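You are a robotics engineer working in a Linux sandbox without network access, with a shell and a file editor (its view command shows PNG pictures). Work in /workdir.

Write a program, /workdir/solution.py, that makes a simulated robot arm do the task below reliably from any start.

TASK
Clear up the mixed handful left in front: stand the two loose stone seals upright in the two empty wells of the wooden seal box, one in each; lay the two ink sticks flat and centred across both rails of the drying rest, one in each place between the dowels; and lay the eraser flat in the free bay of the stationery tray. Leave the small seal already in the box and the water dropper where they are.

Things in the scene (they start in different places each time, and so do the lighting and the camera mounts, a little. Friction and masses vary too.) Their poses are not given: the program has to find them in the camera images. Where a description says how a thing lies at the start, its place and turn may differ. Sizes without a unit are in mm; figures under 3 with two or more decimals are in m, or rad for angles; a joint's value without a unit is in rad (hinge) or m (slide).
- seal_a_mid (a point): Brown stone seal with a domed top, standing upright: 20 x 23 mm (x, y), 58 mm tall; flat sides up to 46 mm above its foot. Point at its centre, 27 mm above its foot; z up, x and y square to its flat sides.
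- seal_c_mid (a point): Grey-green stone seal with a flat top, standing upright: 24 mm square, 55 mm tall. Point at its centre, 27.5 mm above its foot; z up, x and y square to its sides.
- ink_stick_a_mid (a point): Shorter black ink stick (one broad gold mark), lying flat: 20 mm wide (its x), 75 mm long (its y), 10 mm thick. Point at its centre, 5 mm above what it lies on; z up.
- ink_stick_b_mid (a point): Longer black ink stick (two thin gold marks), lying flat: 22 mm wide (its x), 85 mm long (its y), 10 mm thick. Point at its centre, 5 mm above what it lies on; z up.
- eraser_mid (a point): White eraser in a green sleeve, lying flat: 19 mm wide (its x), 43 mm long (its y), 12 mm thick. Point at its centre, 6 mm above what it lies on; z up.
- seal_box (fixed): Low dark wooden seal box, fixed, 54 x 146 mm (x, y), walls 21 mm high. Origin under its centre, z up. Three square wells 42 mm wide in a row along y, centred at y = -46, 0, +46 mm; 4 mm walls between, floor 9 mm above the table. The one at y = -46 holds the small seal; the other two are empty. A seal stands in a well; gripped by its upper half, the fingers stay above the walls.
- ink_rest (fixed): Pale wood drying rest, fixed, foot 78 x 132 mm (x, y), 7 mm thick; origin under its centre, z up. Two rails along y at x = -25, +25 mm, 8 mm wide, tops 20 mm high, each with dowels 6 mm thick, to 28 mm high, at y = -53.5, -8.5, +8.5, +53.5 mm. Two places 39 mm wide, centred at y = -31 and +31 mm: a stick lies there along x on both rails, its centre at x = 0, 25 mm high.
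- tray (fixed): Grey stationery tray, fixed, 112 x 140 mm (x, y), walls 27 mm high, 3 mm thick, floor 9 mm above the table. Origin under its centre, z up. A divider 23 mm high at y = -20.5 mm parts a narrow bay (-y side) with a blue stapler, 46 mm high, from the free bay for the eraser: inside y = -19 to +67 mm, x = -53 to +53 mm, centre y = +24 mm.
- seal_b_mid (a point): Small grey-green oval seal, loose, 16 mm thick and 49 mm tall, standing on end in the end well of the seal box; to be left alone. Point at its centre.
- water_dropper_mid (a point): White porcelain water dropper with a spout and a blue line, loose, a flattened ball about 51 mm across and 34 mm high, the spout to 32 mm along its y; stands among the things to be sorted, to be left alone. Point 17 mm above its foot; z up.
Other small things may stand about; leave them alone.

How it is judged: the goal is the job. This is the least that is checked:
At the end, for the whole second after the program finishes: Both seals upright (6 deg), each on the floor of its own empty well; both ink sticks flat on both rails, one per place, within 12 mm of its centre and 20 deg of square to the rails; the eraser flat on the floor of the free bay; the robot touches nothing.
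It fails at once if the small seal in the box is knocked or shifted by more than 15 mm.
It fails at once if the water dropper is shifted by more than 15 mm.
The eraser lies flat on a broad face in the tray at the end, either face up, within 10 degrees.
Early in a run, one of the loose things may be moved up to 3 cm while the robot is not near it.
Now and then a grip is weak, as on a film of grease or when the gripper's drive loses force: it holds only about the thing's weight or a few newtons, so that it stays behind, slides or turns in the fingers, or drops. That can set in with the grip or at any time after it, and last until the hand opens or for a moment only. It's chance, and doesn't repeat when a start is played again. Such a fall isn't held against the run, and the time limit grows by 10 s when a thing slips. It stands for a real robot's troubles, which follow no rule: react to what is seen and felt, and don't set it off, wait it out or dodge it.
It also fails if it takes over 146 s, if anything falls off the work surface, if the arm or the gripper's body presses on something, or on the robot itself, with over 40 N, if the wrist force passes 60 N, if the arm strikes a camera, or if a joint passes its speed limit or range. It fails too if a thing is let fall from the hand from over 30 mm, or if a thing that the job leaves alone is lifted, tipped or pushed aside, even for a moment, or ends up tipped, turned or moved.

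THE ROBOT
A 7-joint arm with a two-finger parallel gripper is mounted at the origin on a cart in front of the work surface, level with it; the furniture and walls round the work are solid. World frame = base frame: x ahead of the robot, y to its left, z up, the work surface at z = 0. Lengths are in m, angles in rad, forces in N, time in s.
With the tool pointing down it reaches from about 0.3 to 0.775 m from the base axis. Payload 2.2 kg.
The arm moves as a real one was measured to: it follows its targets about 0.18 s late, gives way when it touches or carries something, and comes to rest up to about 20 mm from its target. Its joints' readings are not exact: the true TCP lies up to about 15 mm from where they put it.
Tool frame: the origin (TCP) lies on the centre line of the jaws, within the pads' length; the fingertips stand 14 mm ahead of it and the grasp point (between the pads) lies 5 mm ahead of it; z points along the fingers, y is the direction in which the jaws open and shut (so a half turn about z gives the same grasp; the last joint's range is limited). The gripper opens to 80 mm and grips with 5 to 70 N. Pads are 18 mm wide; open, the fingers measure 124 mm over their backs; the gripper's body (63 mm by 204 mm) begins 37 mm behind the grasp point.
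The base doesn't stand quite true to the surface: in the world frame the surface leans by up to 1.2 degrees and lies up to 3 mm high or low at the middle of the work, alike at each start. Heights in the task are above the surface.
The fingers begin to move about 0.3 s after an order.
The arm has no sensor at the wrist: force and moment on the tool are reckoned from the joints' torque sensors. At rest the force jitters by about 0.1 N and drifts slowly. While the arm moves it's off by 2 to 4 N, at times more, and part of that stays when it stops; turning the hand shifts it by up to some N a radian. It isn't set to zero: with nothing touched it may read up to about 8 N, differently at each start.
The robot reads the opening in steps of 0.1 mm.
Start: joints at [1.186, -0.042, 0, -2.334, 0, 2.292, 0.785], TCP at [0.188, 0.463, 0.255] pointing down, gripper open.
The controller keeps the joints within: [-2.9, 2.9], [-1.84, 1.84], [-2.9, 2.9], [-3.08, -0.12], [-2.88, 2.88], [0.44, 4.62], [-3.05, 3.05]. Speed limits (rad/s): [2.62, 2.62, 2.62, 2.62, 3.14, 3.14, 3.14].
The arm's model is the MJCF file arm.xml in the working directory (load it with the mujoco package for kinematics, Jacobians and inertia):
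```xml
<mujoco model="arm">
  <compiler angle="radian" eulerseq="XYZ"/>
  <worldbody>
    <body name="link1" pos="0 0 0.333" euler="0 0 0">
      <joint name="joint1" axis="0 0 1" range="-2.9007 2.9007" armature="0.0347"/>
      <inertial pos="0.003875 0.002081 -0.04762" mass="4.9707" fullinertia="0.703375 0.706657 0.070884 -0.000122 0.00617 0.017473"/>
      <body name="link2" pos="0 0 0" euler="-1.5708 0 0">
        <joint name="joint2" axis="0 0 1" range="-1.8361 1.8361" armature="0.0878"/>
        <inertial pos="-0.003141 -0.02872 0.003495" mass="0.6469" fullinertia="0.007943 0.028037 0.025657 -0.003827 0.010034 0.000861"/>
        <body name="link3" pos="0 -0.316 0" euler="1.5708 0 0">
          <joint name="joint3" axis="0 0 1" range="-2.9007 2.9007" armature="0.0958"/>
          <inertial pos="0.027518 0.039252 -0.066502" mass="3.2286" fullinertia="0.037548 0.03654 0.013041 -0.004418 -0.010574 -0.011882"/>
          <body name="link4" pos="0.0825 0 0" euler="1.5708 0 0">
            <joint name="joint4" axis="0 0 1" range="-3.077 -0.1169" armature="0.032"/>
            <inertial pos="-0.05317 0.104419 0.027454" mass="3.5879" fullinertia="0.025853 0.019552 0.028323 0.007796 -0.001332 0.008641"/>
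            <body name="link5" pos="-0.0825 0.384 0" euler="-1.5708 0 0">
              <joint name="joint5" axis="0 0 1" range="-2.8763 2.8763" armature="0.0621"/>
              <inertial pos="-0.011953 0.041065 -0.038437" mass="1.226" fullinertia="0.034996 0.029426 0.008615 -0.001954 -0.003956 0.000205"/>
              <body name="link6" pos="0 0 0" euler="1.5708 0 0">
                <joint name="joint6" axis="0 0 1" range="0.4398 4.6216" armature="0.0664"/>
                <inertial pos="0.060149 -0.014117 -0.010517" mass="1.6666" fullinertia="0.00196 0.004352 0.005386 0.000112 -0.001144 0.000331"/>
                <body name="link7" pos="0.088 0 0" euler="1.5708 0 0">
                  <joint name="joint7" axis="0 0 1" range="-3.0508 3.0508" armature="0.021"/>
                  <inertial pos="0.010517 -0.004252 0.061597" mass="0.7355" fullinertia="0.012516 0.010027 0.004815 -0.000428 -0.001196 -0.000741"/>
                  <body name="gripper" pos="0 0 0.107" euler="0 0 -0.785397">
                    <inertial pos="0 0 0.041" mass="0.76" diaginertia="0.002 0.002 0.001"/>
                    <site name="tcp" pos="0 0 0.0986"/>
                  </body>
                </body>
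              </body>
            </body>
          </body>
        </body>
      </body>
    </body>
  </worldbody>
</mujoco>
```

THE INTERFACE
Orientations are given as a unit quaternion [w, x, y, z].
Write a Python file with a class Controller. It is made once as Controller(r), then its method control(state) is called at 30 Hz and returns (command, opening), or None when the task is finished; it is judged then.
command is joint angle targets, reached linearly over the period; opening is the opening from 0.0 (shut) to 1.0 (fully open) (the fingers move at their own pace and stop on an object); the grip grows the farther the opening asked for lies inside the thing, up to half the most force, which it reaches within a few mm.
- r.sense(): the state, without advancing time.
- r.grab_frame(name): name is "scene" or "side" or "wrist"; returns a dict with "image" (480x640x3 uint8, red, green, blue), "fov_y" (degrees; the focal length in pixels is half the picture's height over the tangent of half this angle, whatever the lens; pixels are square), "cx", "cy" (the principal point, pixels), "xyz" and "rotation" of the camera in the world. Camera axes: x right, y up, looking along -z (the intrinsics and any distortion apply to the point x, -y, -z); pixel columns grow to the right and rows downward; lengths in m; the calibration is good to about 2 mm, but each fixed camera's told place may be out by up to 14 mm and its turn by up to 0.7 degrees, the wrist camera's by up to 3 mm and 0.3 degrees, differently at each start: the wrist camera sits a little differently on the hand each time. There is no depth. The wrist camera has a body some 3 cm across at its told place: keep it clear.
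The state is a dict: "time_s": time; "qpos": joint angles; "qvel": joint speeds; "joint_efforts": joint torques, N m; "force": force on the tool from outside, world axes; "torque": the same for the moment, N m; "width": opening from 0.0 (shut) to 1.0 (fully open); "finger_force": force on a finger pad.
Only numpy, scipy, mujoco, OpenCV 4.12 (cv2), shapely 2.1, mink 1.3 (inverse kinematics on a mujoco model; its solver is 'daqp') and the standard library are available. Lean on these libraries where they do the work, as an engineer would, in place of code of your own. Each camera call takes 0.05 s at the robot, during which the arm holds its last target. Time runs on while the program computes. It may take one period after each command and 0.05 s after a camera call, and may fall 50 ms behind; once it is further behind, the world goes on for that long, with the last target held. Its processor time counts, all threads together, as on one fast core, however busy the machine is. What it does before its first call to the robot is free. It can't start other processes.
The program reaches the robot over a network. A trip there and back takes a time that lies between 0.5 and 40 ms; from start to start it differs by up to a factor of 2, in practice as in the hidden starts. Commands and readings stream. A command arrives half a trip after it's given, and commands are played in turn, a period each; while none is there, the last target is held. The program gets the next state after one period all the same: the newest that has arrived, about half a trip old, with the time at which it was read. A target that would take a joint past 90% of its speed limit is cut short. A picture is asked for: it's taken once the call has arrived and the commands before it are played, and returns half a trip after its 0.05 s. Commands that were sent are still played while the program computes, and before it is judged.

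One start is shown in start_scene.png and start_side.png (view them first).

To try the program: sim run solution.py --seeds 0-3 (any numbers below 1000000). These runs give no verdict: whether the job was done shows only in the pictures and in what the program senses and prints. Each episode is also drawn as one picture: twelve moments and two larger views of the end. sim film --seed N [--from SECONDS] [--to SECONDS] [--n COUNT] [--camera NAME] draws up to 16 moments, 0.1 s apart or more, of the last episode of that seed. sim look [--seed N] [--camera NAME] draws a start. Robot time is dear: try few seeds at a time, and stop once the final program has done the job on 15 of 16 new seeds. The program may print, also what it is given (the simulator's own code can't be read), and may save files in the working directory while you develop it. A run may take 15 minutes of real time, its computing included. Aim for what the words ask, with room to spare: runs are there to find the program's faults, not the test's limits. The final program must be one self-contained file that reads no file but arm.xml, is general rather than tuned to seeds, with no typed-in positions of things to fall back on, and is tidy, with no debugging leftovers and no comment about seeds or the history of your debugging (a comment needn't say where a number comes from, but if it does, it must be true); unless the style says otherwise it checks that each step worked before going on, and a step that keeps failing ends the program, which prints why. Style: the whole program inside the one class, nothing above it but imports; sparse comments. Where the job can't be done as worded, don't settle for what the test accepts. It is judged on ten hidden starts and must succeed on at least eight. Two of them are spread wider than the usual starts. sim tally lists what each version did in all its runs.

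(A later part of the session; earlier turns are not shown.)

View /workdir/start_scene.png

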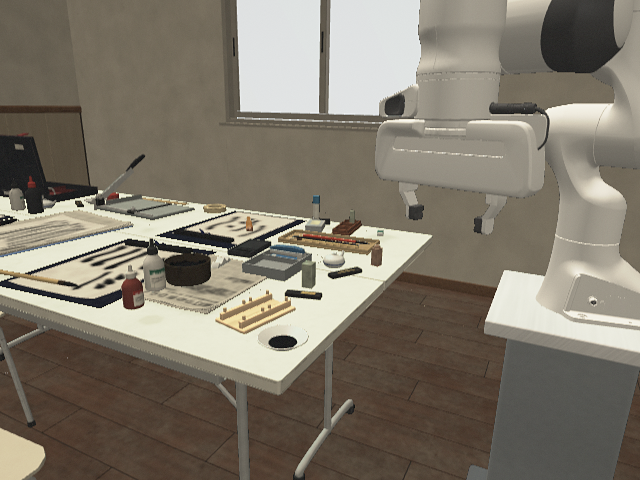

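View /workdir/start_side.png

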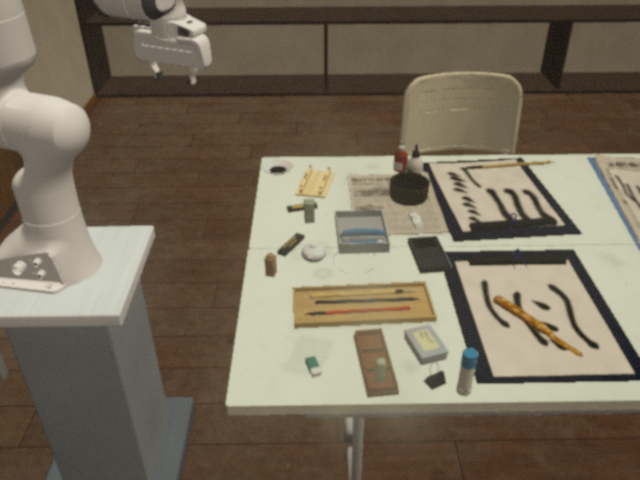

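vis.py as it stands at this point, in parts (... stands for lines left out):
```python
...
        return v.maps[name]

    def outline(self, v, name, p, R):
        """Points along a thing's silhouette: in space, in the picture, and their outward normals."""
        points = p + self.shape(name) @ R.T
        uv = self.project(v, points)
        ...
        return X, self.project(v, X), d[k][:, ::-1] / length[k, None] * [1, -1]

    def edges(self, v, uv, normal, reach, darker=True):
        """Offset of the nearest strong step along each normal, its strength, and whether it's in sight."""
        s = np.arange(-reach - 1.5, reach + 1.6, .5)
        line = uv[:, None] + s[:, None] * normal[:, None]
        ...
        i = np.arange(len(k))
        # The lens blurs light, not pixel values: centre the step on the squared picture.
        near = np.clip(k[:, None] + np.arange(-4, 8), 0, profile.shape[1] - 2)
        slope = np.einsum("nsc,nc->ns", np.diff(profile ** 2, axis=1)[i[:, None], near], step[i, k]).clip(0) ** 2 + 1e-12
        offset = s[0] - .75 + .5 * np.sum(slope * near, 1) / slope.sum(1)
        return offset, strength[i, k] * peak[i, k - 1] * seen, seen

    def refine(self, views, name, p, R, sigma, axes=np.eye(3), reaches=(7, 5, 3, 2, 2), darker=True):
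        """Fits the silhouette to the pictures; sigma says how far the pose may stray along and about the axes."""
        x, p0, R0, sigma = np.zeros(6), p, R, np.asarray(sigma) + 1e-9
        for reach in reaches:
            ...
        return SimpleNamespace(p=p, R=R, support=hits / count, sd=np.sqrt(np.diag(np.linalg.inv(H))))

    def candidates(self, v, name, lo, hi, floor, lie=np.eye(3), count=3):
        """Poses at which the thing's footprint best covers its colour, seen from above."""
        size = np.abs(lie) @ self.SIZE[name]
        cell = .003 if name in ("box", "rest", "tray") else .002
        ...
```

```bash
cd /workdir; cat > solution.py <<'E'
import itertools
from collections import deque
from types import SimpleNamespace

import cv2
import mink
import mujoco
import numpy as np
from scipy.spatial.transform import Rotation


class Controller:
    """Sorts the seals, ink sticks and eraser, guided by the wrist camera.

    A hand pose is (x, y, z, yaw, pitch about the jaw axis); a thing's pose is its centre p and rotation R.
    """

    class Retry(Exception):
        pass

    class GiveUp(Exception):
        pass

    DT = 1 / 30
    TRIES = 5

    # Measured on this arm: joint zero errors, lean of the base, and its impedance loop.
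    ZERO = np.array([0, 9.8, 7.5, 3.6, 21.6, -17.0, -22.0]) / 1000
    LEAN = np.array([-.0134, -.0034, 0])
    KQ, KX = np.diag([40., 30, 50, 25, 35, 25, 10]), np.diag([400., 400, 400, 15, 15, 15])
    DQ, DX = np.diag([4., 6, 5, 5, 3, 2, 1]), np.diag([37., 37, 37, 2, 2, 2])
    FRICTION = np.array([.82, 1.17, .74, 1.04, .84, .60, .50])
    BIAS = np.array([-.52, -.16, -.13, .13, -.05, -.135, -.01])
    LOAD, LOAD_MOMENT = 2.95, np.array([-.107, -.052, -.081])
    LIMITS = np.array([[-2.9, -1.84, -2.9, -3.08, -2.88, .44, -3.05], [2.9, 1.84, 2.9, -.12, 2.88, 4.62, 3.05]])

    TIP = .014
    # Visible edges of a finger pad in the tool frame, y counted from the pad's face.
    PAD_EDGES = np.array([[(8.6, 2, 11.5), (8.6, 8.5, 11.5)], [(8.6, 9.6, 11.5), (9.5, 9, -3.3)],
                          [(9.5, 2, -3.3), (9.5, 8, -3.3)], [(9.5, 8.2, -3.3), (-7.3, 8.3, -3.1)]]) / 1000

    FIXTURES = ("box", "rest", "tray")
    GOAL = {"stick_b": "rest", "stick_a": "rest", "eraser": "tray", "seal_c": "box", "seal_a": "box"}
    # Of the eraser only the sleeve is tracked, of the rest its foot, of the brown seal the part below the dome.
    SIZE = {name: np.array(mm) / 1000 for name, mm in {
        "seal_a": (20, 20, 45), "seal_c": (24, 24, 55), "stick_a": (20, 75, 10), "stick_b": (22, 85, 10),
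        "eraser": (19, 27.5, 12), "box": (54, 146, 21), "rest": (78, 132, 7), "tray": (112, 140, 27),
        "dropper": (51, 51, 34)}.items()}
    # Where things go: x, y and height of the support, in the fixture's frame.
    PLACES = {"box": np.array([[0, 0, .009], [0, .046, .009]]),
              "rest": np.array([[0, -.031, .02], [0, .031, .02]]),
              "tray": np.array([[0, .024, .009]])}
    # Ranges of brightness, log(red/green) and log(green/blue), relative to the table.
    COLOUR = {"seal_a": ((.10, .13, .02), (.70, .41, .38)),
              "seal_c": ((.12, -.13, .02), (.72, .11, .32)),
              "stick": ((0, -.15, -.30), (.45, .15, .10)),
              "gold": ((.40, .05, .30), (1.0, .35, 1.0)),
              "eraser": ((.10, -.90, -.17), (.70, -.15, .30)),
              "box": ((0, .25, .10), (.46, .70, .60)),
              "rest": ((.62, .04, .15), (1.2, .30, .45)),
              "tray": ((0, -.12, -.22), (.87, .20, .22)),
              "stapler": ((.08, -1.2, -1.0), (.75, -.22, -.22)),
              "table": ((.70, -.11, -.14), (2.0, .11, .14))}
    WORKSPACE = np.array([[.33, -.48], [.75, .50]])
    LYING = Rotation.from_euler("x", -np.pi / 2).as_matrix()

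    def __init__(self, r):
        cv2.setNumThreads(1)
        self.r = r
        self.model = mujoco.MjModel.from_xml_path("arm.xml")
        lean = Rotation.from_rotvec(self.LEAN)
        self.base = (lean.as_matrix(), np.array([0, 0, -.002]))
        self.data = mujoco.MjData(self.model)
        self.config = mink.Configuration(self.model)
        self.reach_task = mink.FrameTask("tcp", "site", position_cost=1, orientation_cost=.3)
        self.posture_task = mink.PostureTask(self.model, cost=[0, 0, .004, 0, 0, 0, 0])
        self.posture_task.set_target(np.zeros(7))
        self.mount = np.zeros(3)
        self.things, self.heights, self.vacated = {}, [], []
        self.clutter = np.zeros((0, 3))
        self.held = None
        self.opening = 1.
        self.integral = np.zeros(7)
        self.forces = deque(maxlen=4)
        self.steps = self.run()

    def control(self, state):
        self.state = state
        self.forces.append(state["force"])
        command = next(self.steps, None)
        return None if command is None else (command, self.opening)

    def say(self, text):
        print(f"{self.state['time_s']:6.1f} s  {text}")

    # ---------------------------------------------------------------- the job

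    def run(self):
        self.q = np.array(self.state["qpos"])
        self.sent = deque([self.q] * 5, maxlen=5)
        p, R = self.fk(self.q)
        self.pose = np.r_[p, self.heading(R), 0]
        try:
            yield from self.survey()
            tries = dict.fromkeys(self.GOAL, 0)
            while todo := [name for name in self.GOAL if self.place_of(name) is None]:
                name = self.choose(todo)
                tries[name] += 1
                if tries[name] > self.TRIES:
                    raise self.GiveUp(f"{name} isn't in place after {self.TRIES} tries")
                try:
                    yield from self.transfer(name)
                except self.Retry as why:
                    self.say(f"{name}: {why}")
                    yield from self.recover(name)
                if all(self.place_of(name) is not None for name in self.GOAL):
                    yield from self.inspect()
            self.say("done: everything seen in its place")
        except (self.GiveUp, self.Retry) as why:
            self.say(f"stopped: {why}")

    def survey(self):
        views = yield from self.scan()
        self.calibrate_mount(views)
        for name in (*self.FIXTURES, *self.GOAL):
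            found = self.search(views, name, *self.WORKSPACE)
            if found is None:
                raise self.GiveUp(f"can't find {name}")
            self.note(name, found)
        self.orient_box(views)
        self.find_dropper(views, *self.WORKSPACE)
        self.vacated = [self.things[name].p[:2] for name in self.GOAL]
        self.map_clutter(views)

    def scan(self):
        views = []
        for y in (.3, .03, -.26):
            yield from self.travel([.575, y, .33, 0, 0])
            views.append((yield from self.look()))
        return views

    def choose(self, todo):
        # Flat things go first, as seals in the box could be in the hand's way, unless they're hemmed in.
        room = {}
        for name in todo:
            room[name] = self.plan_grasp(name).room
            if room[name] > .007:
                return name
        return max(room, key=room.get)

    def transfer(self, name):
        grasp = self.plan_grasp(name)
        self.open_to(.08)
        yield from self.travel([*self.things[name].p[:2], .115, grasp.pose[3], 0])
        yield from self.find(name)
        if self.place_of(name) is not None:
            return
        grasp = yield from self.approach(name)
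        yield from self.grip(name, grasp)
        if self.is_lying(name):
            yield from self.set_aside(name)
        else:
            yield from self.deliver(name)
        yield from self.find(name)
        self.say(f"{name} is {'not yet ' if self.place_of(name) is None else ''}in the {self.GOAL[name]}")

    def approach(self, name):
        grasp = self.plan_grasp(name)
        self.open_to(grasp.opening)
        top = self.things[name].p[2] + self.extent(name)[2] / 2
        above = grasp.pose.copy()
        above[2] = top + self.TIP + (.03 if name == "seal_a" else .02)
        yield from self.travel(above)
        v = yield from self.look()
        thing = self.things[name]
        fit = self.refine([thing.view, v], name, thing.p, thing.R, [.003, .003, .003, 0, 0, .1], reaches=(6, 4, 3, 2))
        if self.quality([v], name, fit) < .3:
            raise self.Retry("not where it was seen")
        fit.view = thing.view
        self.note(name, fit)
        grasp = self.plan_grasp(name, near=self.pose)
        if grasp.room < -.004:
            raise self.Retry("no room for the fingers")
        self.open_to(grasp.opening)
        if np.abs(grasp.pose - self.pose)[[0, 1, 3, 4]] @ [1, 1, .04, .04] > .004:
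            yield from self.move([*grasp.pose[:2], self.pose[2], *grasp.pose[3:]])
        return grasp

    def grip(self, name, grasp):
        yield from self.move(grasp.pose, speed=.07, guard=True)
        if self.fk(self.state["qpos"])[0][2] > grasp.pose[2] + .005:
            raise self.Retry("the fingers ran into something")
        self.opening = 0.
        yield from self.await_fingers()
        width = self.state["width"] * .08
        if abs(width - grasp.width) > .005:
            raise self.Retry(f"closed to {width * 1000:.1f} mm instead of {grasp.width * 1000:.0f}")
        p, R = self.fk(self.state["qpos"])
        thing = self.things[name]
        square = np.round(self.turn(self.pose[3]).T @ thing.R)
        self.held = SimpleNamespace(name=name, p=R.T @ (thing.p - p) * [1, 0, 1], R=R.T @ self.turn(self.heading(R)) @ square)

    def deliver(self, name):
        fixture = self.GOAL[name]
        taken = [self.place_of(other) for other in self.GOAL if self.GOAL[other] == fixture and other != name]
        index = next(i for i in range(len(self.PLACES[fixture])) if i not in taken)
        pose = self.plan_release(name, index)
        yield from self.travel(pose + [0, 0, .03, 0, 0])
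        v = yield from self.look()
        self.check_hold(v)
        self.track(v, fixture)
        pose = self.plan_release(name, index, near=self.pose)
        if abs(pose[4]) > .5:
            raise self.Retry("it has turned too far in the fingers")
        yield from self.put_down(pose)

    def set_aside(self, name):
        """Puts the held thing on a clear spot of the table, upright if the hand can lean that far."""
        width, options = self.state["width"] * .08 + .014, []
        spots = [spot + shift for spot in self.vacated for shift in ([0, 0], [.03, 0], [0, .03], [0, -.03])]
        upright = self.upright_pitch()
        pitch = upright if abs(upright) < 1.1 else self.pose[4]
        cloud = self.obstacles(name)
        for spot, yaw in itertools.product(spots, np.arange(8) * np.pi / 4):
            free = np.linalg.norm(cloud[:, :2] - spot, axis=1).min()
            if free > .03:
                pose = self.rest_pose(np.r_[spot, self.floor(spot)], self.wrap(yaw, spot), pitch)
                room = self.room(pose, width, cloud)
                options.append((min(room, .012) + .15 * min(free, .07) - .01 * np.linalg.norm(spot - self.pose[:2])
                                - .001 * abs(pose[3] - self.pose[3]), pose))
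        pose = next((pose for _, pose in sorted(options, key=lambda o: -o[0]) if self.reachable(pose)), None)
        if pose is None:
            raise self.GiveUp(f"no clear spot to put {name} down")
        yield from self.travel(pose + [0, 0, .03, 0, 0])
        self.check_hold((yield from self.look()))
        spot = pose[:2] + (self.hand_rotation(pose) @ self.held.p)[:2]
        pitch = np.clip(self.upright_pitch(), -1.15, 1.15) if abs(upright) < 1.1 else pitch
        yield from self.put_down(self.rest_pose(np.r_[spot, self.floor(spot)], pose[3], pitch))

    def put_down(self, pose):
        yield from self.move(pose + [0, 0, .014, 0, 0], speed=.08, guard=True)
        touched = yield from self.feel_down(pose[2] - .007)
        height = self.fk(self.state["qpos"])[0][2] - pose[2]
        if height > .009:
            raise self.Retry(f"it touched {height * 1000:.0f} mm too high")
        if not touched:
            self.say("no contact felt at the support's height")
        self.follow_held()
        self.held = None
        self.open_to(self.state["width"] * .08 + .013)
        yield from self.await_fingers()
        yield from self.withdraw()

    def withdraw(self):
        yield from self.move([*self.pose[:2], max(self.pose[2], .115), *self.pose[3:]])
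        self.open_to(.08)
        if self.pose[4]:
            yield from self.move([*self.pose[:4], 0])
        yield from self.wait(.3)

    def recover(self, name):
        if self.held is not None:
            try:
                yield from self.set_aside(name)
            except self.Retry as why:
                if self.held is not None:
                    raise self.GiveUp(f"can't put {name} down: {why}")
        if self.state["width"] > .06 and self.opening == 0:
            self.open_to(self.state["width"] * .08 + .013)
            yield from self.await_fingers()
        yield from self.withdraw()
        yield from self.find(name)

    def inspect(self):
        """Looks again at whatever was placed before the hand last worked at its fixture."""
        for fixture in ("box", "tray", "rest"):
            names = [name for name in self.GOAL if self.GOAL[name] == fixture]
            yield from self.travel([*self.things[fixture].p[:2], .14, 0, 0])
            v = yield from self.look()
            self.track(v, fixture)
            for name in names:
                if not self.track(v, name):
                    yield from self.find(name)

    def place_of(self, name):
        """Index of the place that the thing properly occupies, or None."""
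        thing, fixture = self.things[name], self.things[self.GOAL[name]]
        if not thing.seen or thing.R[2, 2] < np.cos(np.radians(6)):
            return None
        foot = fixture.R.T @ (thing.p - fixture.p) + [0, 0, (self.SIZE[self.GOAL[name]][2] - self.SIZE[name][2]) / 2]
        if self.GOAL[name] == "rest" and abs(thing.R[:, 1] @ fixture.R[:, 0]) < np.cos(np.radians(13)):
            return None
        slack = {"box": (.013, .013, .006), "rest": (.007, .008, .006), "tray": (.046, .036, .007)}[self.GOAL[name]]
        inside = np.all(np.abs(foot - self.PLACES[self.GOAL[name]]) < slack, axis=1)
        return int(inside.argmax()) if inside.any() else None

    # ---------------------------------------------------------------- planning

    def is_lying(self, name):
        return self.things[name].R[2, 2] < .7

    def extent(self, name):
        return np.abs(self.things[name].R) @ self.SIZE[name]

    def plan_grasp(self, name, near=None):
        thing, cloud, options = self.things[name], self.obstacles(name), []
        floor = thing.p[2] - self.extent(name)[2] / 2
        if self.is_lying(name):
            yaw = np.arctan2(thing.R[1, 2], thing.R[0, 2])
            grips = [(yaw + flip * np.pi, tilt * (1 - 2 * flip), (.010 if tilt else 0) * (1 - 2 * flip),
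                      .003 + self.TIP * np.cos(tilt) + .0095 * np.sin(tilt), .008 * (not tilt) + .004 * abs(tilt - .7))
                     for flip in (0, 1) for tilt in (0, .55, .7, .85)]
        elif name.startswith("seal"):
            grips = [(self.heading(thing.R) + k * np.pi / 2, 0, 0, .029 + self.TIP, 0) for k in range(4)]
        else:
            shifts = (0, -.005, .005, -.01, .01) if name.startswith("stick") else (0, -.004, .004)
            grips = [(self.heading(thing.R) + k * np.pi / 2, 0, shift, .0025 + self.TIP, .25 * abs(shift))
                     for k in (1, 3) for shift in shifts]
        cloud = cloud[np.linalg.norm(cloud[:, :2] - thing.p[:2], axis=1) < (.25 if self.is_lying(name) else .14)]
        width = self.SIZE[name][0]
        for yaw, pitch, shift, height, cost in grips:
            pose = np.r_[thing.p[:2] + shift * self.turn(yaw)[:2, 0], floor + height, self.wrap(yaw, thing.p), pitch]
            if near is None:
                cost += .001 * abs(pose[3] - np.arctan2(pose[1], pose[0])) + .0005 * abs(pose[3] - self.pose[3])
            else:
                cost += .02 * (abs(pose[3] - near[3]) + abs(pitch - near[4]))
            for gap in (.010, .007, .005, .003):
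                room = min(self.room(pose, width + 2 * gap, cloud), gap)
                options.append(SimpleNamespace(pose=pose, opening=width + 2 * gap, width=width, room=room, score=room - cost))
                if room == gap:
                    break
        for grasp in sorted(options, key=lambda grasp: -grasp.score):
            if self.reachable(grasp.pose):
                return grasp
        raise self.GiveUp(f"{name} is out of reach")

    def plan_release(self, name, index, near=None):
        kind = self.GOAL[name]
        fixture = self.things[kind]
        spot = fixture.p + fixture.R @ self.PLACES[kind][index] - [0, 0, self.SIZE[kind][2] / 2]
        cloud = self.obstacles(name, kind)
        options = []
        for quarter in {"box": (1, 3), "rest": (0, 2), "tray": (0, 1, 2, 3)}[kind]:
            yaw = self.wrap(self.heading(fixture.R) + quarter * np.pi / 2, spot)
            pose = self.rest_pose(spot, yaw, self.upright_pitch())
            if near is None:
                score = min(self.room(pose, .04, cloud), .008) - .001 * abs(yaw) - .0003 * abs(yaw - self.pose[3])
            else:
                score = -abs(yaw - near[3])
            options.append((score, pose))
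        return max(options, key=lambda o: o[0])[1]

    def upright_pitch(self):
        return np.arctan2(-self.held.R[0, 2], -self.held.R[2, 2])

    def rest_pose(self, spot, yaw, pitch):
        """The hand pose in which the held thing rests on the spot."""
        R = self.hand_rotation([0, 0, 0, yaw, pitch])
        below = -(self.shape(self.held.name) @ (R @ self.held.R).T)[:, 2].min()
        return np.r_[spot + [0, 0, below] - R @ self.held.p, yaw, pitch]

    @staticmethod
    def wrap(yaw, p):
        # The equivalent yaw that keeps the last joint nearest the middle of its range.
        middle = np.arctan2(p[1], p[0]) + np.pi / 4
        return middle + (yaw - middle + np.pi) % (2 * np.pi) - np.pi

    def obstacles(self, *ignored):
        """Points on and under the tops of everything known to be on the table."""
        clouds = [self.clutter]
        for name, thing in self.things.items():
            if name in ignored:
                continue
            size = np.round(np.abs(self.turn(self.heading(thing.R)).T @ thing.R)) @ self.SIZE[name]
            size = size + {"seal_a": (0, .003, .013), "eraser": (0, .024, 0), "rest": (0, 0, .021),
                           "dropper": (.014, .014, 0)}.get(name, 0)
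            blocks = [(0, *size)] + {"box": [(-.046, .026, .026, .058)], "tray": [(-.044, .106, .036, .046)]}.get(name, [])
            base = thing.p[2] - self.extent(name)[2] / 2
            for y, dx, dy, top in blocks:
                xy = self.grid([-dx / 2, y - dy / 2], [dx / 2, y + dy / 2], .006).reshape(-1, 2)
                if name == "dropper":
                    xy = xy[np.linalg.norm(xy, axis=1) < dx / 2 + .001]
                xy = thing.p[:2] + xy @ self.turn(self.heading(thing.R))[:2, :2].T
                clouds += [np.c_[xy, np.full(len(xy), base + z)] for z in np.arange(top, 0, -.02)]
        return np.vstack(clouds)

    def room(self, pose, opening, cloud):
        """Least distance from the hand to the obstacle points, and from its upper parts to the table."""
        w = opening / 2
        parts = np.array([[(-.0095, w, -.006), (.0095, w + .0145, self.TIP)], [(-.011, w + .004, -.032), (.011, w + .023, -.006)],
                          [(-.032, 0, -.1), (.032, .103, -.032)], [(.03, 0, -.1), (.085, .033, -.06)],
                          [(-.05, 0, -.25), (.05, .05, -.1)]])
        R = self.hand_rotation(pose)
        local = (cloud - pose[:3]) @ R
        local[:, 1] = np.abs(local[:, 1])
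        local = local[(np.abs(local[:, 0] - .015) < .085) & (local[:, 1] < .118)]
        parts[2:, 0, 1] = -parts[2:, 1, 1]
        out = np.maximum(parts[:, None, 0] - local, local - parts[:, None, 1])
        distance = np.linalg.norm(out.clip(0), axis=2) + out.max(2).clip(max=0)
        lowest = pose[2] + np.minimum(parts[2:, 0] * R[2], parts[2:, 1] * R[2]).sum(1).min()
        return min(distance.min(initial=.015), lowest - self.floor(pose[:2]))

    # ---------------------------------------------------------------- motion

    @staticmethod
    def turn(yaw):
        c, s = np.cos(yaw), np.sin(yaw)
        return np.array([[c, -s, 0], [s, c, 0], [0, 0, 1]])

    @staticmethod
    def heading(R):
        return np.arctan2(R[1, 0], R[0, 0])

    def hand_rotation(self, pose):
        c, s = np.cos(pose[4]), np.sin(pose[4])
        return self.turn(pose[3]) @ np.array([[c, 0, -s], [0, -1, 0], [-s, 0, -c]])

    def nominal_fk(self, q):
        self.data.qpos[:] = q
        mujoco.mj_kinematics(self.model, self.data)
        return self.data.site_xpos[0].copy(), self.data.site_xmat[0].reshape(3, 3).copy()

    def fk(self, q):
        p, R = self.nominal_fk(q + self.ZERO)
        return self.base[0] @ p + self.base[1], self.base[0] @ R

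    def ik(self, pose, q, iterations=2):
        self.reach_task.set_target(mink.SE3.from_rotation_and_translation(
            mink.SO3.from_matrix(self.base[0].T @ self.hand_rotation(pose)), self.base[0].T @ (pose[:3] - self.base[1])))
        self.config.update(q + self.ZERO)
        for _ in range(iterations):
            step = mink.solve_ik(self.config, [self.reach_task, self.posture_task], 1., "daqp", damping=1e-4)
            self.config.integrate_inplace(step / max(1, np.abs(step).max() / .4), 1.)
        return self.config.q - self.ZERO

    def reachable(self, pose):
        q = self.ik(pose, self.q, 16)
        return (np.linalg.norm(self.fk(q)[0] - pose[:3]) < .001
                and np.all(q > self.LIMITS[0] + .1) and np.all(q < self.LIMITS[1] - [.1, .1, .1, .4, .1, .1, .1]))

    def command(self, q, velocity=np.zeros(7), acceleration=np.zeros(7)):
        """The target that makes the soft, sticky arm follow q: its inverse model, trimmed by feedback."""
        self.q = q
        error = (self.sent[-3] + self.sent[-4]) / 2 - self.state["qpos"]
        self.sent.append(q)
        R = self.nominal_fk(q)[1]
        mujoco.mj_comPos(self.model, self.data)
        mujoco.mj_crb(self.model, self.data)
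        J, inertial = np.zeros((6, 7)), np.zeros(7)
        mujoco.mj_jac(self.model, self.data, J[:3], J[3:], self.data.xpos[-1], self.model.nbody - 1)
        mujoco.mj_mulM(self.model, self.data, inertial, acceleration)
        K = self.KQ + J.T @ self.KX @ J
        moment = R @ self.LOAD_MOMENT
        load = np.array([0, 0, self.LOAD, moment[1], -moment[0], 0])
        slip = np.clip((velocity + 4 * error / (1 + (np.abs(velocity).max() / .1) ** 2)) / .006, -1, 1)
        if np.abs(velocity).max() < .15:
            self.integral = np.clip(self.integral + 1.2 * self.DT * K @ error, -.5 * self.FRICTION, .5 * self.FRICTION)
        torque = (inertial + (self.DQ + J.T @ self.DX @ J) @ velocity + .93 * self.FRICTION * slip
                  + self.BIAS + J.T @ load + self.integral)
        return np.clip(q + np.linalg.solve(K, torque) + .4 * error, self.LIMITS[0] + .02, self.LIMITS[1] - .02)

    def wait(self, seconds):
        for _ in range(round(seconds / self.DT)):
            yield self.command(self.q)
            self.check_grip()

    def follow(self, poses, force_limit, lag_limit):
        """Runs through the poses; returns True if it had to stop on contact."""
        path = [self.q]
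        for pose in poses:
            path.append(self.ik(pose, path[-1]))
        path = np.array(path + path[-1:] * 5)
        velocity = np.gradient(path, self.DT, axis=0)
        acceleration = np.gradient(velocity, self.DT, axis=0)
        tare = np.mean(self.forces, 0)
        for i in range(1, len(path)):
            self.pose = poses[min(i, len(poses)) - 1]
            yield self.command(path[i], velocity[i], acceleration[i])
            p = self.fk(self.state["qpos"])[0]
            lag = p[2] - self.fk(self.sent[-4])[0][2]
            if self.state["force"][2] - tare[2] > force_limit or lag > lag_limit:
                self.halt()
                return True
            self.check_grip()
        return False

    def halt(self):
        self.q = np.array(self.state["qpos"])
        self.sent.extend([self.q] * 5)
        self.integral[:] = 0
        self.pose = np.r_[self.fk(self.q)[0], self.pose[3:]]

    def move(self, pose, speed=.25, guard=False):
        delta = np.asarray(pose, float) - self.pose
        distance, angle = np.linalg.norm(delta[:3]), abs(delta[3]) + 1.5 * abs(delta[4])
        seconds = max(.35, distance / speed, 2.2 * np.sqrt(distance), angle / .95, .9 * np.sqrt(angle))
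        u = np.linspace(0, 1, round(seconds / self.DT) + 1)[1:, None]
        poses = self.pose + delta * u ** 3 * (10 - 15 * u + 6 * u * u)
        if (yield from self.follow(poses, *((7, .009) if guard else (20, .05)))) and not guard:
            raise self.Retry("the hand ran into something")

    def feel_down(self, z):
        if self.pose[2] <= z:
            return True
        steps = np.arange(self.pose[2], z, -.022 * self.DT)
        touched = yield from self.follow([np.r_[self.pose[:2], h, self.pose[3:]] for h in steps], 3.5, .0022)
        return touched

    def travel(self, pose):
        """Goes to the pose, high enough to clear what stands on the way."""
        pose = np.array(pose, float)
        way, cloud = pose[:2] - self.pose[:2], self.obstacles(*([self.held.name] if self.held else []))
        along = np.clip((cloud[:, :2] - self.pose[:2]) @ way / (way @ way + 1e-9), 0, 1)
        aside = np.linalg.norm(cloud[:, :2] - self.pose[:2] - along[:, None] * way, axis=1)
        hang = self.TIP
        if self.held:
            points = self.held.p + self.shape(self.held.name) @ self.held.R.T
            hang = max(hang, *(-(points @ self.hand_rotation(end).T)[:, 2].min() for end in (pose, self.pose)))
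        leaning = max(abs(pose[4]), abs(self.pose[4])) > .3
        safe = cloud[aside < (.2 if leaning else .075), 2].max(initial=.025) + hang + .018
        if np.linalg.norm(way) < .02 and np.abs(pose - self.pose)[3:].max() < .25:
            safe = 0
        if self.pose[2] < safe - .003:
            yield from self.move([*self.pose[:2], safe, *self.pose[3:]], speed=.12)
        yield from self.move([*pose[:2], max(pose[2], safe), *pose[3:]])
        if pose[2] < safe - .003:
            yield from self.move(pose, speed=.1, guard=True)

    def open_to(self, width):
        self.opening = min(width / .08, 1.)

    def await_fingers(self):
        yield from self.wait(.4)
        for _ in range(30):
            before = self.state["width"]
            yield from self.wait(.1)
            if abs(self.state["width"] - before) < .003:
                break

    def follow_held(self):
        p, R = self.fk(self.state["qpos"])
        thing = self.things[self.held.name]
        thing.p, thing.R, thing.seen = p + R @ self.held.p, R @ self.held.R, False

    def check_grip(self):
        if self.held is None:
            return
        if self.state["width"] * .08 > .6 * self.SIZE[self.held.name][0]:
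            self.follow_held()
        elif self.state["width"] < .05:
            self.held = None
            raise self.Retry("it slipped out of the fingers")

    # ---------------------------------------------------------------- finding things

    def look(self):
        for _ in range(12):
            yield from self.wait(self.DT)
            if np.abs(self.state["qvel"]).max() < .02:
                break
        v = self.make_view(self.r.grab_frame("wrist"), self.r.sense())
        yield from self.wait(self.DT)
        return v

    def floor(self, xy):
        """Height of the table there: a plane through the feet of the things seen on it."""
        rows = np.array([[1, x - xy[0], y - xy[1], z] / sd for x, y, z, sd in self.heights]).reshape(-1, 4)
        rows = np.vstack([rows, np.c_[np.diag(1 / np.array([.01, .008, .008])), np.zeros(3)]])
        return np.linalg.lstsq(rows[:, :3], rows[:, 3], rcond=None)[0][0]

    def note(self, name, fit):
        fit.seen = True
        self.things[name] = fit
        foot = fit.p[2] - self.extent(name)[2] / 2
        if name in self.FIXTURES or (name.startswith("stick") and abs(foot - self.floor(fit.p)) < .004):
            self.heights.append(np.array([*fit.p[:2], foot, np.hypot(fit.sd[2], .001)]))

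    def find(self, name):
        """Locates the thing: below the hand, then from higher up, then anywhere."""
        self.things[name].seen = False
        near = self.things[name].p[:2]
        v = yield from self.look()
        for other in self.GOAL:
            if other != name and self.in_sight(v, self.things[other].p) and not self.track(v, other):
                self.seek([v], other, self.things[other].p[:2], .04)
        if not (self.track(v, name) or self.seek([v], name, near, .045)):
            yield from self.travel([*near, .22, 0, 0])
            v = yield from self.look()
            if not self.seek([v], name, near, .13, fallen=True):
                if not self.seek((yield from self.scan()), name, self.WORKSPACE.mean(0), np.ptp(self.WORKSPACE, axis=0) / 2, fallen=True):
                    raise self.GiveUp(f"lost sight of {name}")
            near = self.things[name].p[:2]
            yield from self.travel([*near, .115, 0, 0])
            v = yield from self.look()
            if not (self.track(v, name) or self.seek([v], name, near, .03, fallen=True)):
                raise self.GiveUp(f"can't make out how {name} lies")
        self.map_clutter([v])

    def track(self, v, name):
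        thing = self.things[name]
        yaw = self.turn(self.heading(thing.R))
        R = yaw @ np.round(yaw.T @ thing.R)
        if abs(np.linalg.det(R) - 1) > .01:
            return False
        fit = self.refine([v], name, thing.p, R, [.004, .004, .002, 0, 0, .1], reaches=(9, 6, 4, 2, 2))
        if fit.support < .55 or self.quality([v], name, fit) < .35:
            return False
        fit.view = v
        self.note(name, fit)
        return True

    def seek(self, views, name, near, radius, fallen=False):
        found = self.search(views, name, near - radius, near + radius, fallen)
        if found is not None:
            self.note(name, found)
        return found is not None

    def search(self, views, name, lo, hi, fallen=False):
        lies = [np.eye(3)] + [self.LYING] * (fallen and name.startswith("seal"))
        levels = (0, .009, .02) if fallen else (0,)
        give = .008 if name in self.FIXTURES else .003
        best = None
        for v, lie, level in itertools.product(views, lies, levels):
            for p, R in self.candidates(v, name, lo, hi, self.floor((lo + hi) / 2) + level, lie):
                p[2] += self.floor(p) - self.floor((lo + hi) / 2)
                if self.claimed(name, p, fallen):
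                    continue
                turns = (0, np.pi) if lie is self.LYING else (0, .5, 1) if name.startswith("seal") else (0,)
                for yaw in turns:
                    fit = self.refine([v], name, p, self.turn(yaw) @ R, [.01, .01, give, 0, 0, .3], reaches=(9, 7, 5, 3, 2))
                    fit.score = self.quality([v], name, fit) * (1 - .1 * min(np.linalg.norm((fit.p - v.p)[:2]) / v.p[2], 1))
                    if best is None or fit.score > best.score:
                        best, best.view = fit, v
        if best is None or best.score < .3:
            return None
        fit = self.refine([v for v in views if v is best.view or self.in_sight(v, best.p)], name, best.p, best.R,
                          [.01, .01, give, 0, 0, .3], reaches=(4, 3, 2))
        fit.view = best.view
        return fit

    def claimed(self, name, p, fallen):
        for other, thing in self.things.items():
            if other == "box" and np.linalg.norm((thing.p - .046 * thing.R[:, 1] - p)[:2]) < .02:
                return True
            if other != name and thing.seen and not (fallen and other in self.FIXTURES):
                local = self.turn(self.heading(thing.R)).T @ (p - thing.p)
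                if np.all(np.abs(local[:2]) < self.SIZE[other][:2] / 2) and self.GOAL.get(name) != other:
                    return True
        return False

    def orient_box(self, views):
        box = self.things["box"]
        v = min(views, key=lambda v: np.linalg.norm(v.p - box.p))
        patch = np.dstack([self.grid([-.012, -.012], [.012, .012], .004), np.full((7, 7), .04)])
        stone = [self.sample(self.colour(v, "seal_c"), self.project(v, box.p + (patch + [0, y, 0]) @ box.R.T)).mean()
                 for y in (-.046, .046)]
        if stone[1] > stone[0]:
            box.R = self.turn(np.pi) @ box.R

    def find_dropper(self, views, lo, hi):
        """The dropper is as white as the table: it's found by its round outline."""
        grid, best = self.grid(lo, hi, .0015), (0, None)
        grid = np.dstack([grid, np.full(grid.shape[:2], .016)])
        offsets = self.grid([-.03, -.03], [.03, .03], .0015)
        radius = np.linalg.norm(offsets, axis=2)
        sector = (np.arctan2(offsets[..., 1], offsets[..., 0]) / np.pi * 6 % 12).astype(int)
        for v in views:
            uv = self.project(v, grid)
            top = self.sample(v.image, uv)
            bright = np.float32(top.mean(2) > .62)
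            slopes = [cv2.Sobel(top, -1, 0, 1) / 8, cv2.Sobel(top, -1, 1, 0) / 8]
            total = 0
            for k in range(12):
                angle = (k + .5) * np.pi / 6
                radial = np.abs(slopes[0] * np.cos(angle) + slopes[1] * np.sin(angle)).sum(2).clip(max=.08) / .08
                arc = np.float32((sector == k) & (np.abs(radius - .0255) < .0012))
                total = total + cv2.filter2D(cv2.dilate(radial, np.ones((3, 3))), -1, arc / arc.sum()) / 12
            disc = np.float32(radius < .02)
            total *= cv2.filter2D(bright * self.sample(self.colour(v, "table"), uv) / 255 ** 0, -1, disc / disc.sum()).clip(max=.6) / .6
            for name, thing in self.things.items():
                total[np.all(np.abs((grid - thing.p) @ thing.R)[..., :2] < self.SIZE[name][:2] / 2 + .02, axis=2)] = 0
            if total.max() > best[0]:
                best = total.max(), grid.reshape(-1, 3)[total.argmax()]
        if best[0] < .6:
            raise self.GiveUp("can't find the water dropper")
        self.things["dropper"] = SimpleNamespace(p=best[1], R=np.eye(3), seen=True, score=best[0])

    def map_clutter(self, views):
        """Whatever isn't bare table or a known thing counts as a low obstacle; a close view replaces older data."""
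        for v in views:
            size = int(.004 * v.f / v.p[2]) | 1
            kernel = cv2.getStructuringElement(cv2.MORPH_ELLIPSE, (size + 2, size + 2))
            steps = cv2.morphologyEx(cv2.morphologyEx(v.image, cv2.MORPH_CLOSE, kernel), cv2.MORPH_GRADIENT, np.ones((3, 3)))
            mask = cv2.morphologyEx(np.uint8(self.colour(v, "table") == 0), cv2.MORPH_OPEN, kernel) | (steps.sum(2) > .2)
            for name, thing in self.things.items():
                margin = {"eraser": (.002, .014, .001), "dropper": (.008, .008, 0), "seal_a": (.002, .002, .012)}.get(name, .002)
                half = self.SIZE[name] / 2 + margin
                self.paint(mask, v, thing.p + self.corners(-half, half) @ thing.R.T, 0, 2)
            grid = self.grid(*self.WORKSPACE, .003)
            grid = np.dstack([grid, np.full(grid.shape[:2], self.floor(v.hand_p) + .004)])

            def mine(points):
                nearest = np.all([np.abs(points[..., 1] - v.p[1]) <= np.abs(points[..., 1] - u.p[1]) for u in views], 0)
                close = len(views) > 1 or np.linalg.norm((points - v.hand_p)[..., :2], axis=-1) < .075
                return nearest & close & (self.sample(v.open, self.project(v, points)) > 0)

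            points = grid[mine(grid) & (self.sample(mask, self.project(v, grid)) > 0)] + [0, 0, .012]
            kept = self.clutter[~mine(self.clutter[None] - [0, 0, .012])[0]] if len(self.clutter) else self.clutter
            self.clutter = np.vstack([kept, points])

    def check_hold(self, v):
        """Measures how the thing sits in the fingers, which may have let it slide or turn."""
        held, P, R = self.held, v.hand_p, v.hand_R

        def fit_from(p, turned):
            fit = self.refine([v], held.name, P + R @ p, R @ turned, [.003, .001, .003, .01, .1, .02], axes=R, reaches=(9, 6, 4, 2))
            fit.score = self.quality([v], held.name, fit)
            return fit

        fit = fit_from(held.p, held.R)
        if fit.score < .55:
            guesses = [(turn @ (held.p + [0, 0, slid - .005]) + [0, 0, .005], turn @ held.R) for slid in np.arange(0, .022, .003)
                       for turn in Rotation.from_euler("y", np.arange(-.9, .91, .075)[:, None]).as_matrix()]
            guesses.sort(key=lambda g: -self.match(v, held.name, P + R @ g[0], R @ g[1]))
            other = max((fit_from(*guess) for guess in guesses[:4]), key=lambda fit: fit.score)
            fit = other if other.score > fit.score + .12 else fit
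        if fit.score > .4:
            held.p, held.R = R.T @ (fit.p - P) * [1, 0, 1], R.T @ fit.R
        self.paint(v.open, v, P + (held.p + self.shape(held.name) * 1.15 @ held.R.T) @ R.T, 0, 5)

    # ---------------------------------------------------------------- pictures

    @staticmethod
    def corners(lo, hi):
        return np.array(list(itertools.product(*zip(lo, hi))), float)

    @staticmethod
    def grid(lo, hi, cell):
        axes = [np.linspace(a, b, round((b - a) / cell) + 1) for a, b in zip(lo, hi)]
        return np.stack(np.meshgrid(*axes, indexing="ij"), -1)

    @staticmethod
    def project(v, points):
        c = (points - v.p) @ v.R
        return c[..., :2] / np.maximum(c[..., 2:], .01) * v.f + v.c

    @staticmethod
    def sample(image, uv):
        uv = uv.astype(np.float32)
        return cv2.remap(image, uv[..., 0], uv[..., 1], cv2.INTER_LINEAR)

    def in_sight(self, v, p):
        u, w = self.project(v, p)
        return 45 < u < 595 and 45 < w < 320

    def paint(self, mask, v, points, value, grow=0):
        hull = cv2.convexHull(np.round(self.project(v, points)).astype(np.int32))
        cv2.fillConvexPoly(mask, hull, value)
        if grow:
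            cv2.polylines(mask, [hull], True, value, 2 * grow)

    def shape(self, name):
        half = self.SIZE[name] / 2
        if name == "box":
            return np.vstack([self.corners(-half, [*half[:2], -.0015]), self.corners([-.025, -.071, 0], [.025, .071, half[2]])])
        if name == "seal_a":
            rise, around = np.meshgrid([.4, .8, 1.2, 1.5], np.arange(12) * np.pi / 6)
            dome = .009 * np.stack([np.cos(rise) * np.cos(around), np.cos(rise) * np.sin(around), np.sin(rise)], -1)
            return np.vstack([self.corners(-half, half), dome.reshape(-1, 3) + [0, 0, .0235]])
        return self.corners(-half, half)

    def make_view(self, frame, state):
        told_p, told_R = self.nominal_fk(state["qpos"])
        p, R = self.fk(state["qpos"])
        v = SimpleNamespace(hand_p=p, hand_R=R, width=state["width"] * .08, maps={}, c=np.array([frame["cx"], frame["cy"]]),
                            f=240 / np.tan(np.radians(frame["fov_y"]) / 2))
        v.R = R @ told_R.T @ Rotation.from_quat(frame["rotation"], scalar_first=True).as_matrix() * [1, -1, -1]
        v.p = p + R @ (told_R.T @ (frame["xyz"] - told_p) + self.mount)
        image = cv2.sqrt(cv2.GaussianBlur(frame["image"].astype(np.float32) ** 2, (0, 0), .7))
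        pixels = image[:440:6, ::6].reshape(-1, 3)
        order = np.argsort(pixels.min(1))
        v.image = image / np.median(pixels[order[int(.85 * len(order)):int(.96 * len(order))]], 0)
        r, g, b = cv2.split(v.image)
        v.tone = cv2.merge([(r + g + b) / 3, cv2.log((r + .03) / (g + .03)), cv2.log((g + .03) / (b + .03))])
        v.open = np.ones((480, 640), np.uint8)
        v.open[440:] = 0
        w = v.width / 2
        for side in (-1, 1):
            for lo, hi in (((-.011, w - .001, -.008), (.011, w + .016, .014)), ((-.013, w + .006, -.04), (.013, w + .028, -.004))):
                self.paint(v.open, v, p + (self.corners(lo, hi) * [1, side, 1]) @ R.T, 0)
        return v

    def calibrate_mount(self, views):
        """Finds the camera's true place on the hand from where the finger pads show in the pictures."""
        t = np.linspace(.1, .9, 8)[:, None]
        slopes = 0
        for v in views:
            shade = cv2.GaussianBlur(np.log(v.tone[..., 0] + .08), (0, 0), 1)
            slopes = slopes + np.dstack([cv2.Sobel(shade, -1, 1, 0), cv2.Sobel(shade, -1, 0, 1)])
        edges = self.PAD_EDGES + [0, v.width / 2, 0]
        edges = np.vstack([edges, edges * [1, -1, 1]])
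        points = edges[:, None, 0] * (1 - t) + edges[:, None, 1] * t
        shift = np.zeros(3)
        for span, cell in ((.0048, .0006), (.0006, .0002)):
            shifts = shift + self.grid([-span] * 3, [span] * 3, cell).reshape(-1, 3)
            uv = self.project(v, v.hand_p + (points - shifts[:, None, None]) @ v.hand_R.T)
            normal = (uv[:, :, -1] - uv[:, :, 0])[..., ::-1] * [1, -1]
            normal /= np.linalg.norm(normal, axis=2, keepdims=True)
            slope = self.sample(slopes, uv.reshape(len(uv), -1, 2)).reshape(uv.shape).mean(2)
            shift = shifts[np.sqrt(np.abs(np.sum(slope * normal, 2))).sum(1).argmax()]
        self.mount = shift
        for v in views:
            v.p = v.p + v.hand_R @ shift

    def colour(self, v, name):
        name = "stick" if name.startswith("stick") else name
        if name not in v.maps:
            mask = cv2.inRange(v.tone, *self.COLOUR[name])
            if name not in ("gold", "table"):
                mask = cv2.morphologyEx(mask, cv2.MORPH_OPEN, np.ones((3, 3), np.uint8))
            if name == "stick":
                gold = cv2.dilate(cv2.inRange(v.tone, *self.COLOUR["gold"]), np.ones((5, 5), np.uint8))
                size = int(.016 * v.f / v.p[2]) | 1
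                mask |= gold & cv2.morphologyEx(mask, cv2.MORPH_CLOSE, np.ones((size, size), np.uint8))
            v.maps[name] = (mask & v.open).astype(np.float32)
        return v.maps[name]

    def candidates(self, v, name, lo, hi, floor, lie):
        """Poses at which the thing's footprint best covers its colour, seen from above."""
        size = np.abs(lie) @ self.SIZE[name]
        cell = .004 if name in self.FIXTURES else .002
        n = int((np.hypot(*size[:2]) / 2 + .008) / cell)
        lo, hi = np.maximum(lo, v.p[:2] - .9 * v.p[2]), np.minimum(hi, v.p[:2] + .9 * v.p[2])
        if np.any(hi <= lo):
            return []
        grid = self.grid(lo - n * cell, hi + n * cell, cell)

        def plan(colour, *heights):
            return np.min([self.sample(self.colour(v, colour), self.project(
                v, np.dstack([grid, np.full(grid.shape[:2], floor + h)]))) for h in heights], 0)

        top = plan(name, .15 * size[2], .85 * size[2])
        if name == "tray":
            stapler = plan("stapler", .03)
            top = np.maximum(top, stapler)
        offsets = self.grid([-n * cell] * 2, [n * cell] * 2, cell)
        yaws = np.radians(np.arange(0, 360 if name == "tray" else 90 if size[0] == size[1] else 180, 15 if n < 15 else 10))
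        scores = []
        for yaw in yaws:
            local = offsets @ self.turn(yaw)[:2, :2]
            out = np.max(np.abs(local) - size[:2] / 2, -1)
            inside, ring = out < 0, (out > .002) & (out < .008)
            score = cv2.filter2D(top, -1, np.float32(inside / inside.sum() - ring / ring.sum()))
            if name == "tray":
                bay = np.all(np.abs(local - [0, -.044]) < [.048, .012], -1)
                score = score / 2 + cv2.filter2D(stapler, -1, np.float32(bay / bay.sum())) / 2
            scores.append(score[n:-n, n:-n])
        scores = np.array(scores)
        best, found = scores.max(0), []
        for _ in range(3):
            i, j = np.unravel_index(best.argmax(), best.shape)
            if best[i, j] < .35:
                break
            found.append((np.r_[grid[i + n, j + n], floor + size[2] / 2], self.turn(yaws[scores[:, i, j].argmax()]) @ lie))
            best[max(i - 12, 0):i + 13, max(j - 12, 0):j + 13] = 0
        return found

    def outline(self, v, name, p, R):
        """Points along a thing's silhouette: in space, in the picture, and their outward normals."""
        points = p + self.shape(name) @ R.T
        uv = self.project(v, points)
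        a = cv2.convexHull(uv.astype(np.float32), returnPoints=False)[:, 0]
        b = np.roll(a, -1)
        d = uv[b] - uv[a]
        length = np.linalg.norm(d, axis=1) + 1e-9
        ends = np.cumsum(length)
        s = (np.arange(96) + .5) / 96 * ends[-1]
        k = np.searchsorted(ends, s)
        t = 1 - (ends[k] - s) / length[k]
        X = points[a[k]] + t[:, None] * (points[b[k]] - points[a[k]])
        return X, self.project(v, X), d[k][:, ::-1] / length[k, None] * [1, -1]

    def edges(self, v, uv, normal, reach):
        """Offset of the nearest strong step along each normal, its strength, and whether it's in sight."""
        s = np.arange(-reach - 1.5, reach + 1.6, .5)
        line = uv[:, None] + s[:, None] * normal[:, None]
        seen = self.sample(v.open, line[:, [0, len(s) // 2, -1]]).min(1) > 0
        profile = self.sample(v.image, line)
        step = profile[:, 4:] - profile[:, :-4]
        strength = np.linalg.norm(step, axis=2) * np.where(step[..., 2] > 0, 1, .6)
        peak = (strength[:, 1:-1] >= strength[:, :-2]) & (strength[:, 1:-1] >= strength[:, 2:])
        k = np.argmax(peak * strength[:, 1:-1] * np.exp(-.5 * (s[3:-3] / reach) ** 2), 1) + 1
        i = np.arange(len(k))
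        # The lens blurs light, not pixel values, so the step is centred on the squared picture.
        near = np.clip(k[:, None] + np.arange(-4, 8), 0, len(s) - 2)
        slope = np.einsum("nsc,nc->ns", np.diff(profile ** 2, axis=1)[i[:, None], near], step[i, k]).clip(0) ** 2 + 1e-12
        offset = s[0] + .5 + .5 * np.sum(slope * near, 1) / slope.sum(1)
        return offset, strength[i, k] * peak[i, k - 1] * seen, seen

    def refine(self, views, name, p, R, sigma, reaches, axes=np.eye(3)):
        """Fits the silhouette to the pictures; sigma says how far the pose may stray along and about the axes."""
        x, p0, R0, sigma = np.zeros(6), p, R, np.asarray(sigma) + 1e-9
        for reach in reaches:
            H, g, hits, count = np.diag(sigma ** -2.), -x / sigma ** 2, 0, 0
            for v in views:
                X, uv, normal = self.outline(v, name, p, R)
                offset, strength, seen = self.edges(v, uv, normal, reach)
                depth = (X - v.p) @ v.R[:, 2]
                n = np.c_[normal * v.f, -np.sum(normal * (uv - v.c), 1)] / depth[:, None] @ v.R.T
                J = np.c_[n @ axes, np.cross(X - p, n) @ axes]
                w = .5 * np.clip(strength / .15, 0, 1) ** 2 / (1 + (offset / (.4 * reach)) ** 2)
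                H, g = H + J.T @ (w[:, None] * J), g + J.T @ (w * offset)
                hits += np.sum((strength > .04) & (np.abs(offset) < max(1, .0006 * v.f / depth.mean())))
                count += max(seen.sum(), 48)
            x = x + np.linalg.solve(H, g)
            p, R = p0 + axes @ x[:3], Rotation.from_rotvec(axes @ x[3:]).as_matrix() @ R0
        return SimpleNamespace(p=p, R=R, support=hits / count, sd=np.sqrt(np.diag(np.linalg.inv(H))))

    def match(self, v, name, p, R):
        """How much more the thing's colour shows inside its silhouette than just outside."""
        _, uv, normal = self.outline(v, name, p, R)
        centre = uv.mean(0)
        points = np.stack([centre + .85 * (uv - centre), centre + .5 * (uv - centre), uv + 5 * normal])
        share = self.sample(self.colour(v, name), points).sum(1) / np.maximum(self.sample(v.open, points).sum(1), 30)
        if name == "tray":
            stapler = p + np.linspace([-.04, -.044, .02], [.04, -.044, .02], 9)[None] @ R.T
            return (share[0] + self.sample(self.colour(v, "stapler"), self.project(v, stapler)).mean()) / 2
        return .6 * share[0] + .4 * share[1] - share[2]

    def quality(self, views, name, fit):
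        score = fit.support * np.mean([self.match(v, name, fit.p, fit.R) for v in views])
        if name.startswith("stick"):
            v = views[0]
            face = np.dstack([self.grid([-.008, -.03], [.008, .03], .001), np.full((17, 61), .005)])
            gold = self.sample(self.colour(v, "gold"), self.project(v, fit.p + face @ fit.R.T))
            broad = cv2.erode(gold, np.ones((6, 10))).max() > .5
            score *= .7 if gold.mean() < .03 else 1 if broad == (name == "stick_a") else .3
        return score
E
sed -i 's| / 255 \*\* 0||' solution.py
cat > devwrap.py <<'E'

import pickle, os, time
Base = Controller
class Controller(Base):
    def __init__(s, r):
        super().__init__(r); s.log=[]; s.fr=[]; s.msgs=[]; s.fits=[]
    def say(s, t):
        super().say(t); s.msgs.append((s.state['time_s'],t))
    def make_view(s, f, st):
        v=super().make_view(f, st); v.n=len(s.fr)
        s.fr.append(dict(f, st=st, name='wrist', mount=s.mount.copy(), held=None if s.held is None else (s.held.name,s.held.p.copy(),s.held.R.copy()),
             things={k:(t.p.copy(),t.R.copy()) for k,t in s.things.items()})); return v
    def note(s, name, fit):
        super().note(name, fit); s.fits.append((len(s.fr)-1,name,fit.p.copy(),fit.R.copy(),fit.support,s.quality([fit.view],name,fit),s.floor(fit.p)))
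    def check_hold(s, v):
        a=s.held.p.copy(); super().check_hold(v)
        s.fits.append((len(s.fr)-1,s.held.name,v.hand_p+v.hand_R@s.held.p,v.hand_R@s.held.R,-1,-1,0))
        s.say(f'   hold {s.held.name} dp {((s.held.p-a)*1e3).round(1)} pitch {np.degrees(s.upright_pitch()):.1f} w {s.state["width"]*80:.1f} f {s.state["finger_force"]:.1f}')
    def grip(s, name, g):
        s.say(f'   grip {name} room {g.room*1e3:.1f} open {g.opening*1e3:.0f} pose {g.pose.round(3)}')
        yield from super().grip(name, g)
    def put_down(s, pose):
        s.tz=pose[2]; yield from super().put_down(pose)
    def feel_down(s, z):
        t=yield from super().feel_down(z)
        s.say(f'   touch {t} at {(s.fk(s.state["qpos"])[0][2]-s.tz)*1e3:.1f} mm'); return t
    def control(s, st):
        try: o=super().control(st)
        except Exception:
            import traceback; traceback.print_exc(file=__import__('sys').stdout); o=None
        if o is None:
            for n in s.GOAL:
                if n in s.things and s.GOAL[n] in s.things:
                    f=s.things[s.GOAL[n]]; t=s.things[n]; print('   final',n,(f.R.T@(t.p-f.p)*1e3).round(1),round(np.degrees(s.heading(f.R.T@t.R))%90,1))
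            tag='%d'%(time.time()*1000%1e9); print('   log',tag,'mount',s.mount*1e3)
            pickle.dump((s.log,s.fr,s.msgs,s.fits),open(f'L/{tag}.pkl','wb'))
        else: s.log.append((st,o[0].copy(),o[1],s.q.copy(),np.array(s.pose)))
        return o
E
mkdir -p L; cat > tsurv.py <<'E'
import pickle,sys,time,numpy as np,cv2
from solution import Controller
np.set_printoptions(precision=1,suppress=True,linewidth=160)
W=[]
for k in sys.argv[1:]:
    c=Controller(None)
    F=[f for f in pickle.load(open(k,'rb'))[1] if f['name']=='wrist'][:3]
    V=[c.make_view(f,f['st']) for f in F]
    def scan():
        return V
        yield
    c.scan=scan; t=time.process_time()
    try: list(c.survey())
    except c.GiveUp as e: print('FAIL',e)
    print(k,'t %.2f'%(time.process_time()-t),c.mount*1e3,' '.join('%s %.2f/%.1f'%(n,c.quality([t.view],n,t) if n!='dropper' else t.score,(t.p[2]-c.SIZE[n][2]/2)*1e3) for n,t in c.things.items()))
    for v,f in zip(V,F):
        im=f['image'][...,::-1].copy()
        for u in c.project(v,c.clutter-[0,0,.012]): cv2.circle(im,(int(u[0]),int(u[1])),0,(255,200,0),-1)
        for n,t in c.things.items():
            for u in c.outline(v,n,t.p,t.R)[1]: cv2.circle(im,(int(round(u[0])),int(round(u[1]))),0,(255,0,255),-1)
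            u=c.project(v,t.p-(.04*t.R[:,1] if n in c.FIXTURES else 0)); cv2.putText(im,n,(int(u[0]),int(u[1])-15),0,.4,(0,0,255))
        W.append(im[:400])
cv2.imwrite(f'm.png',np.vstack([np.hstack(W[i:i+3]) for i in range(0,len(W),3)]))
E
python tsurv.py d/s[2-6].pkl
```

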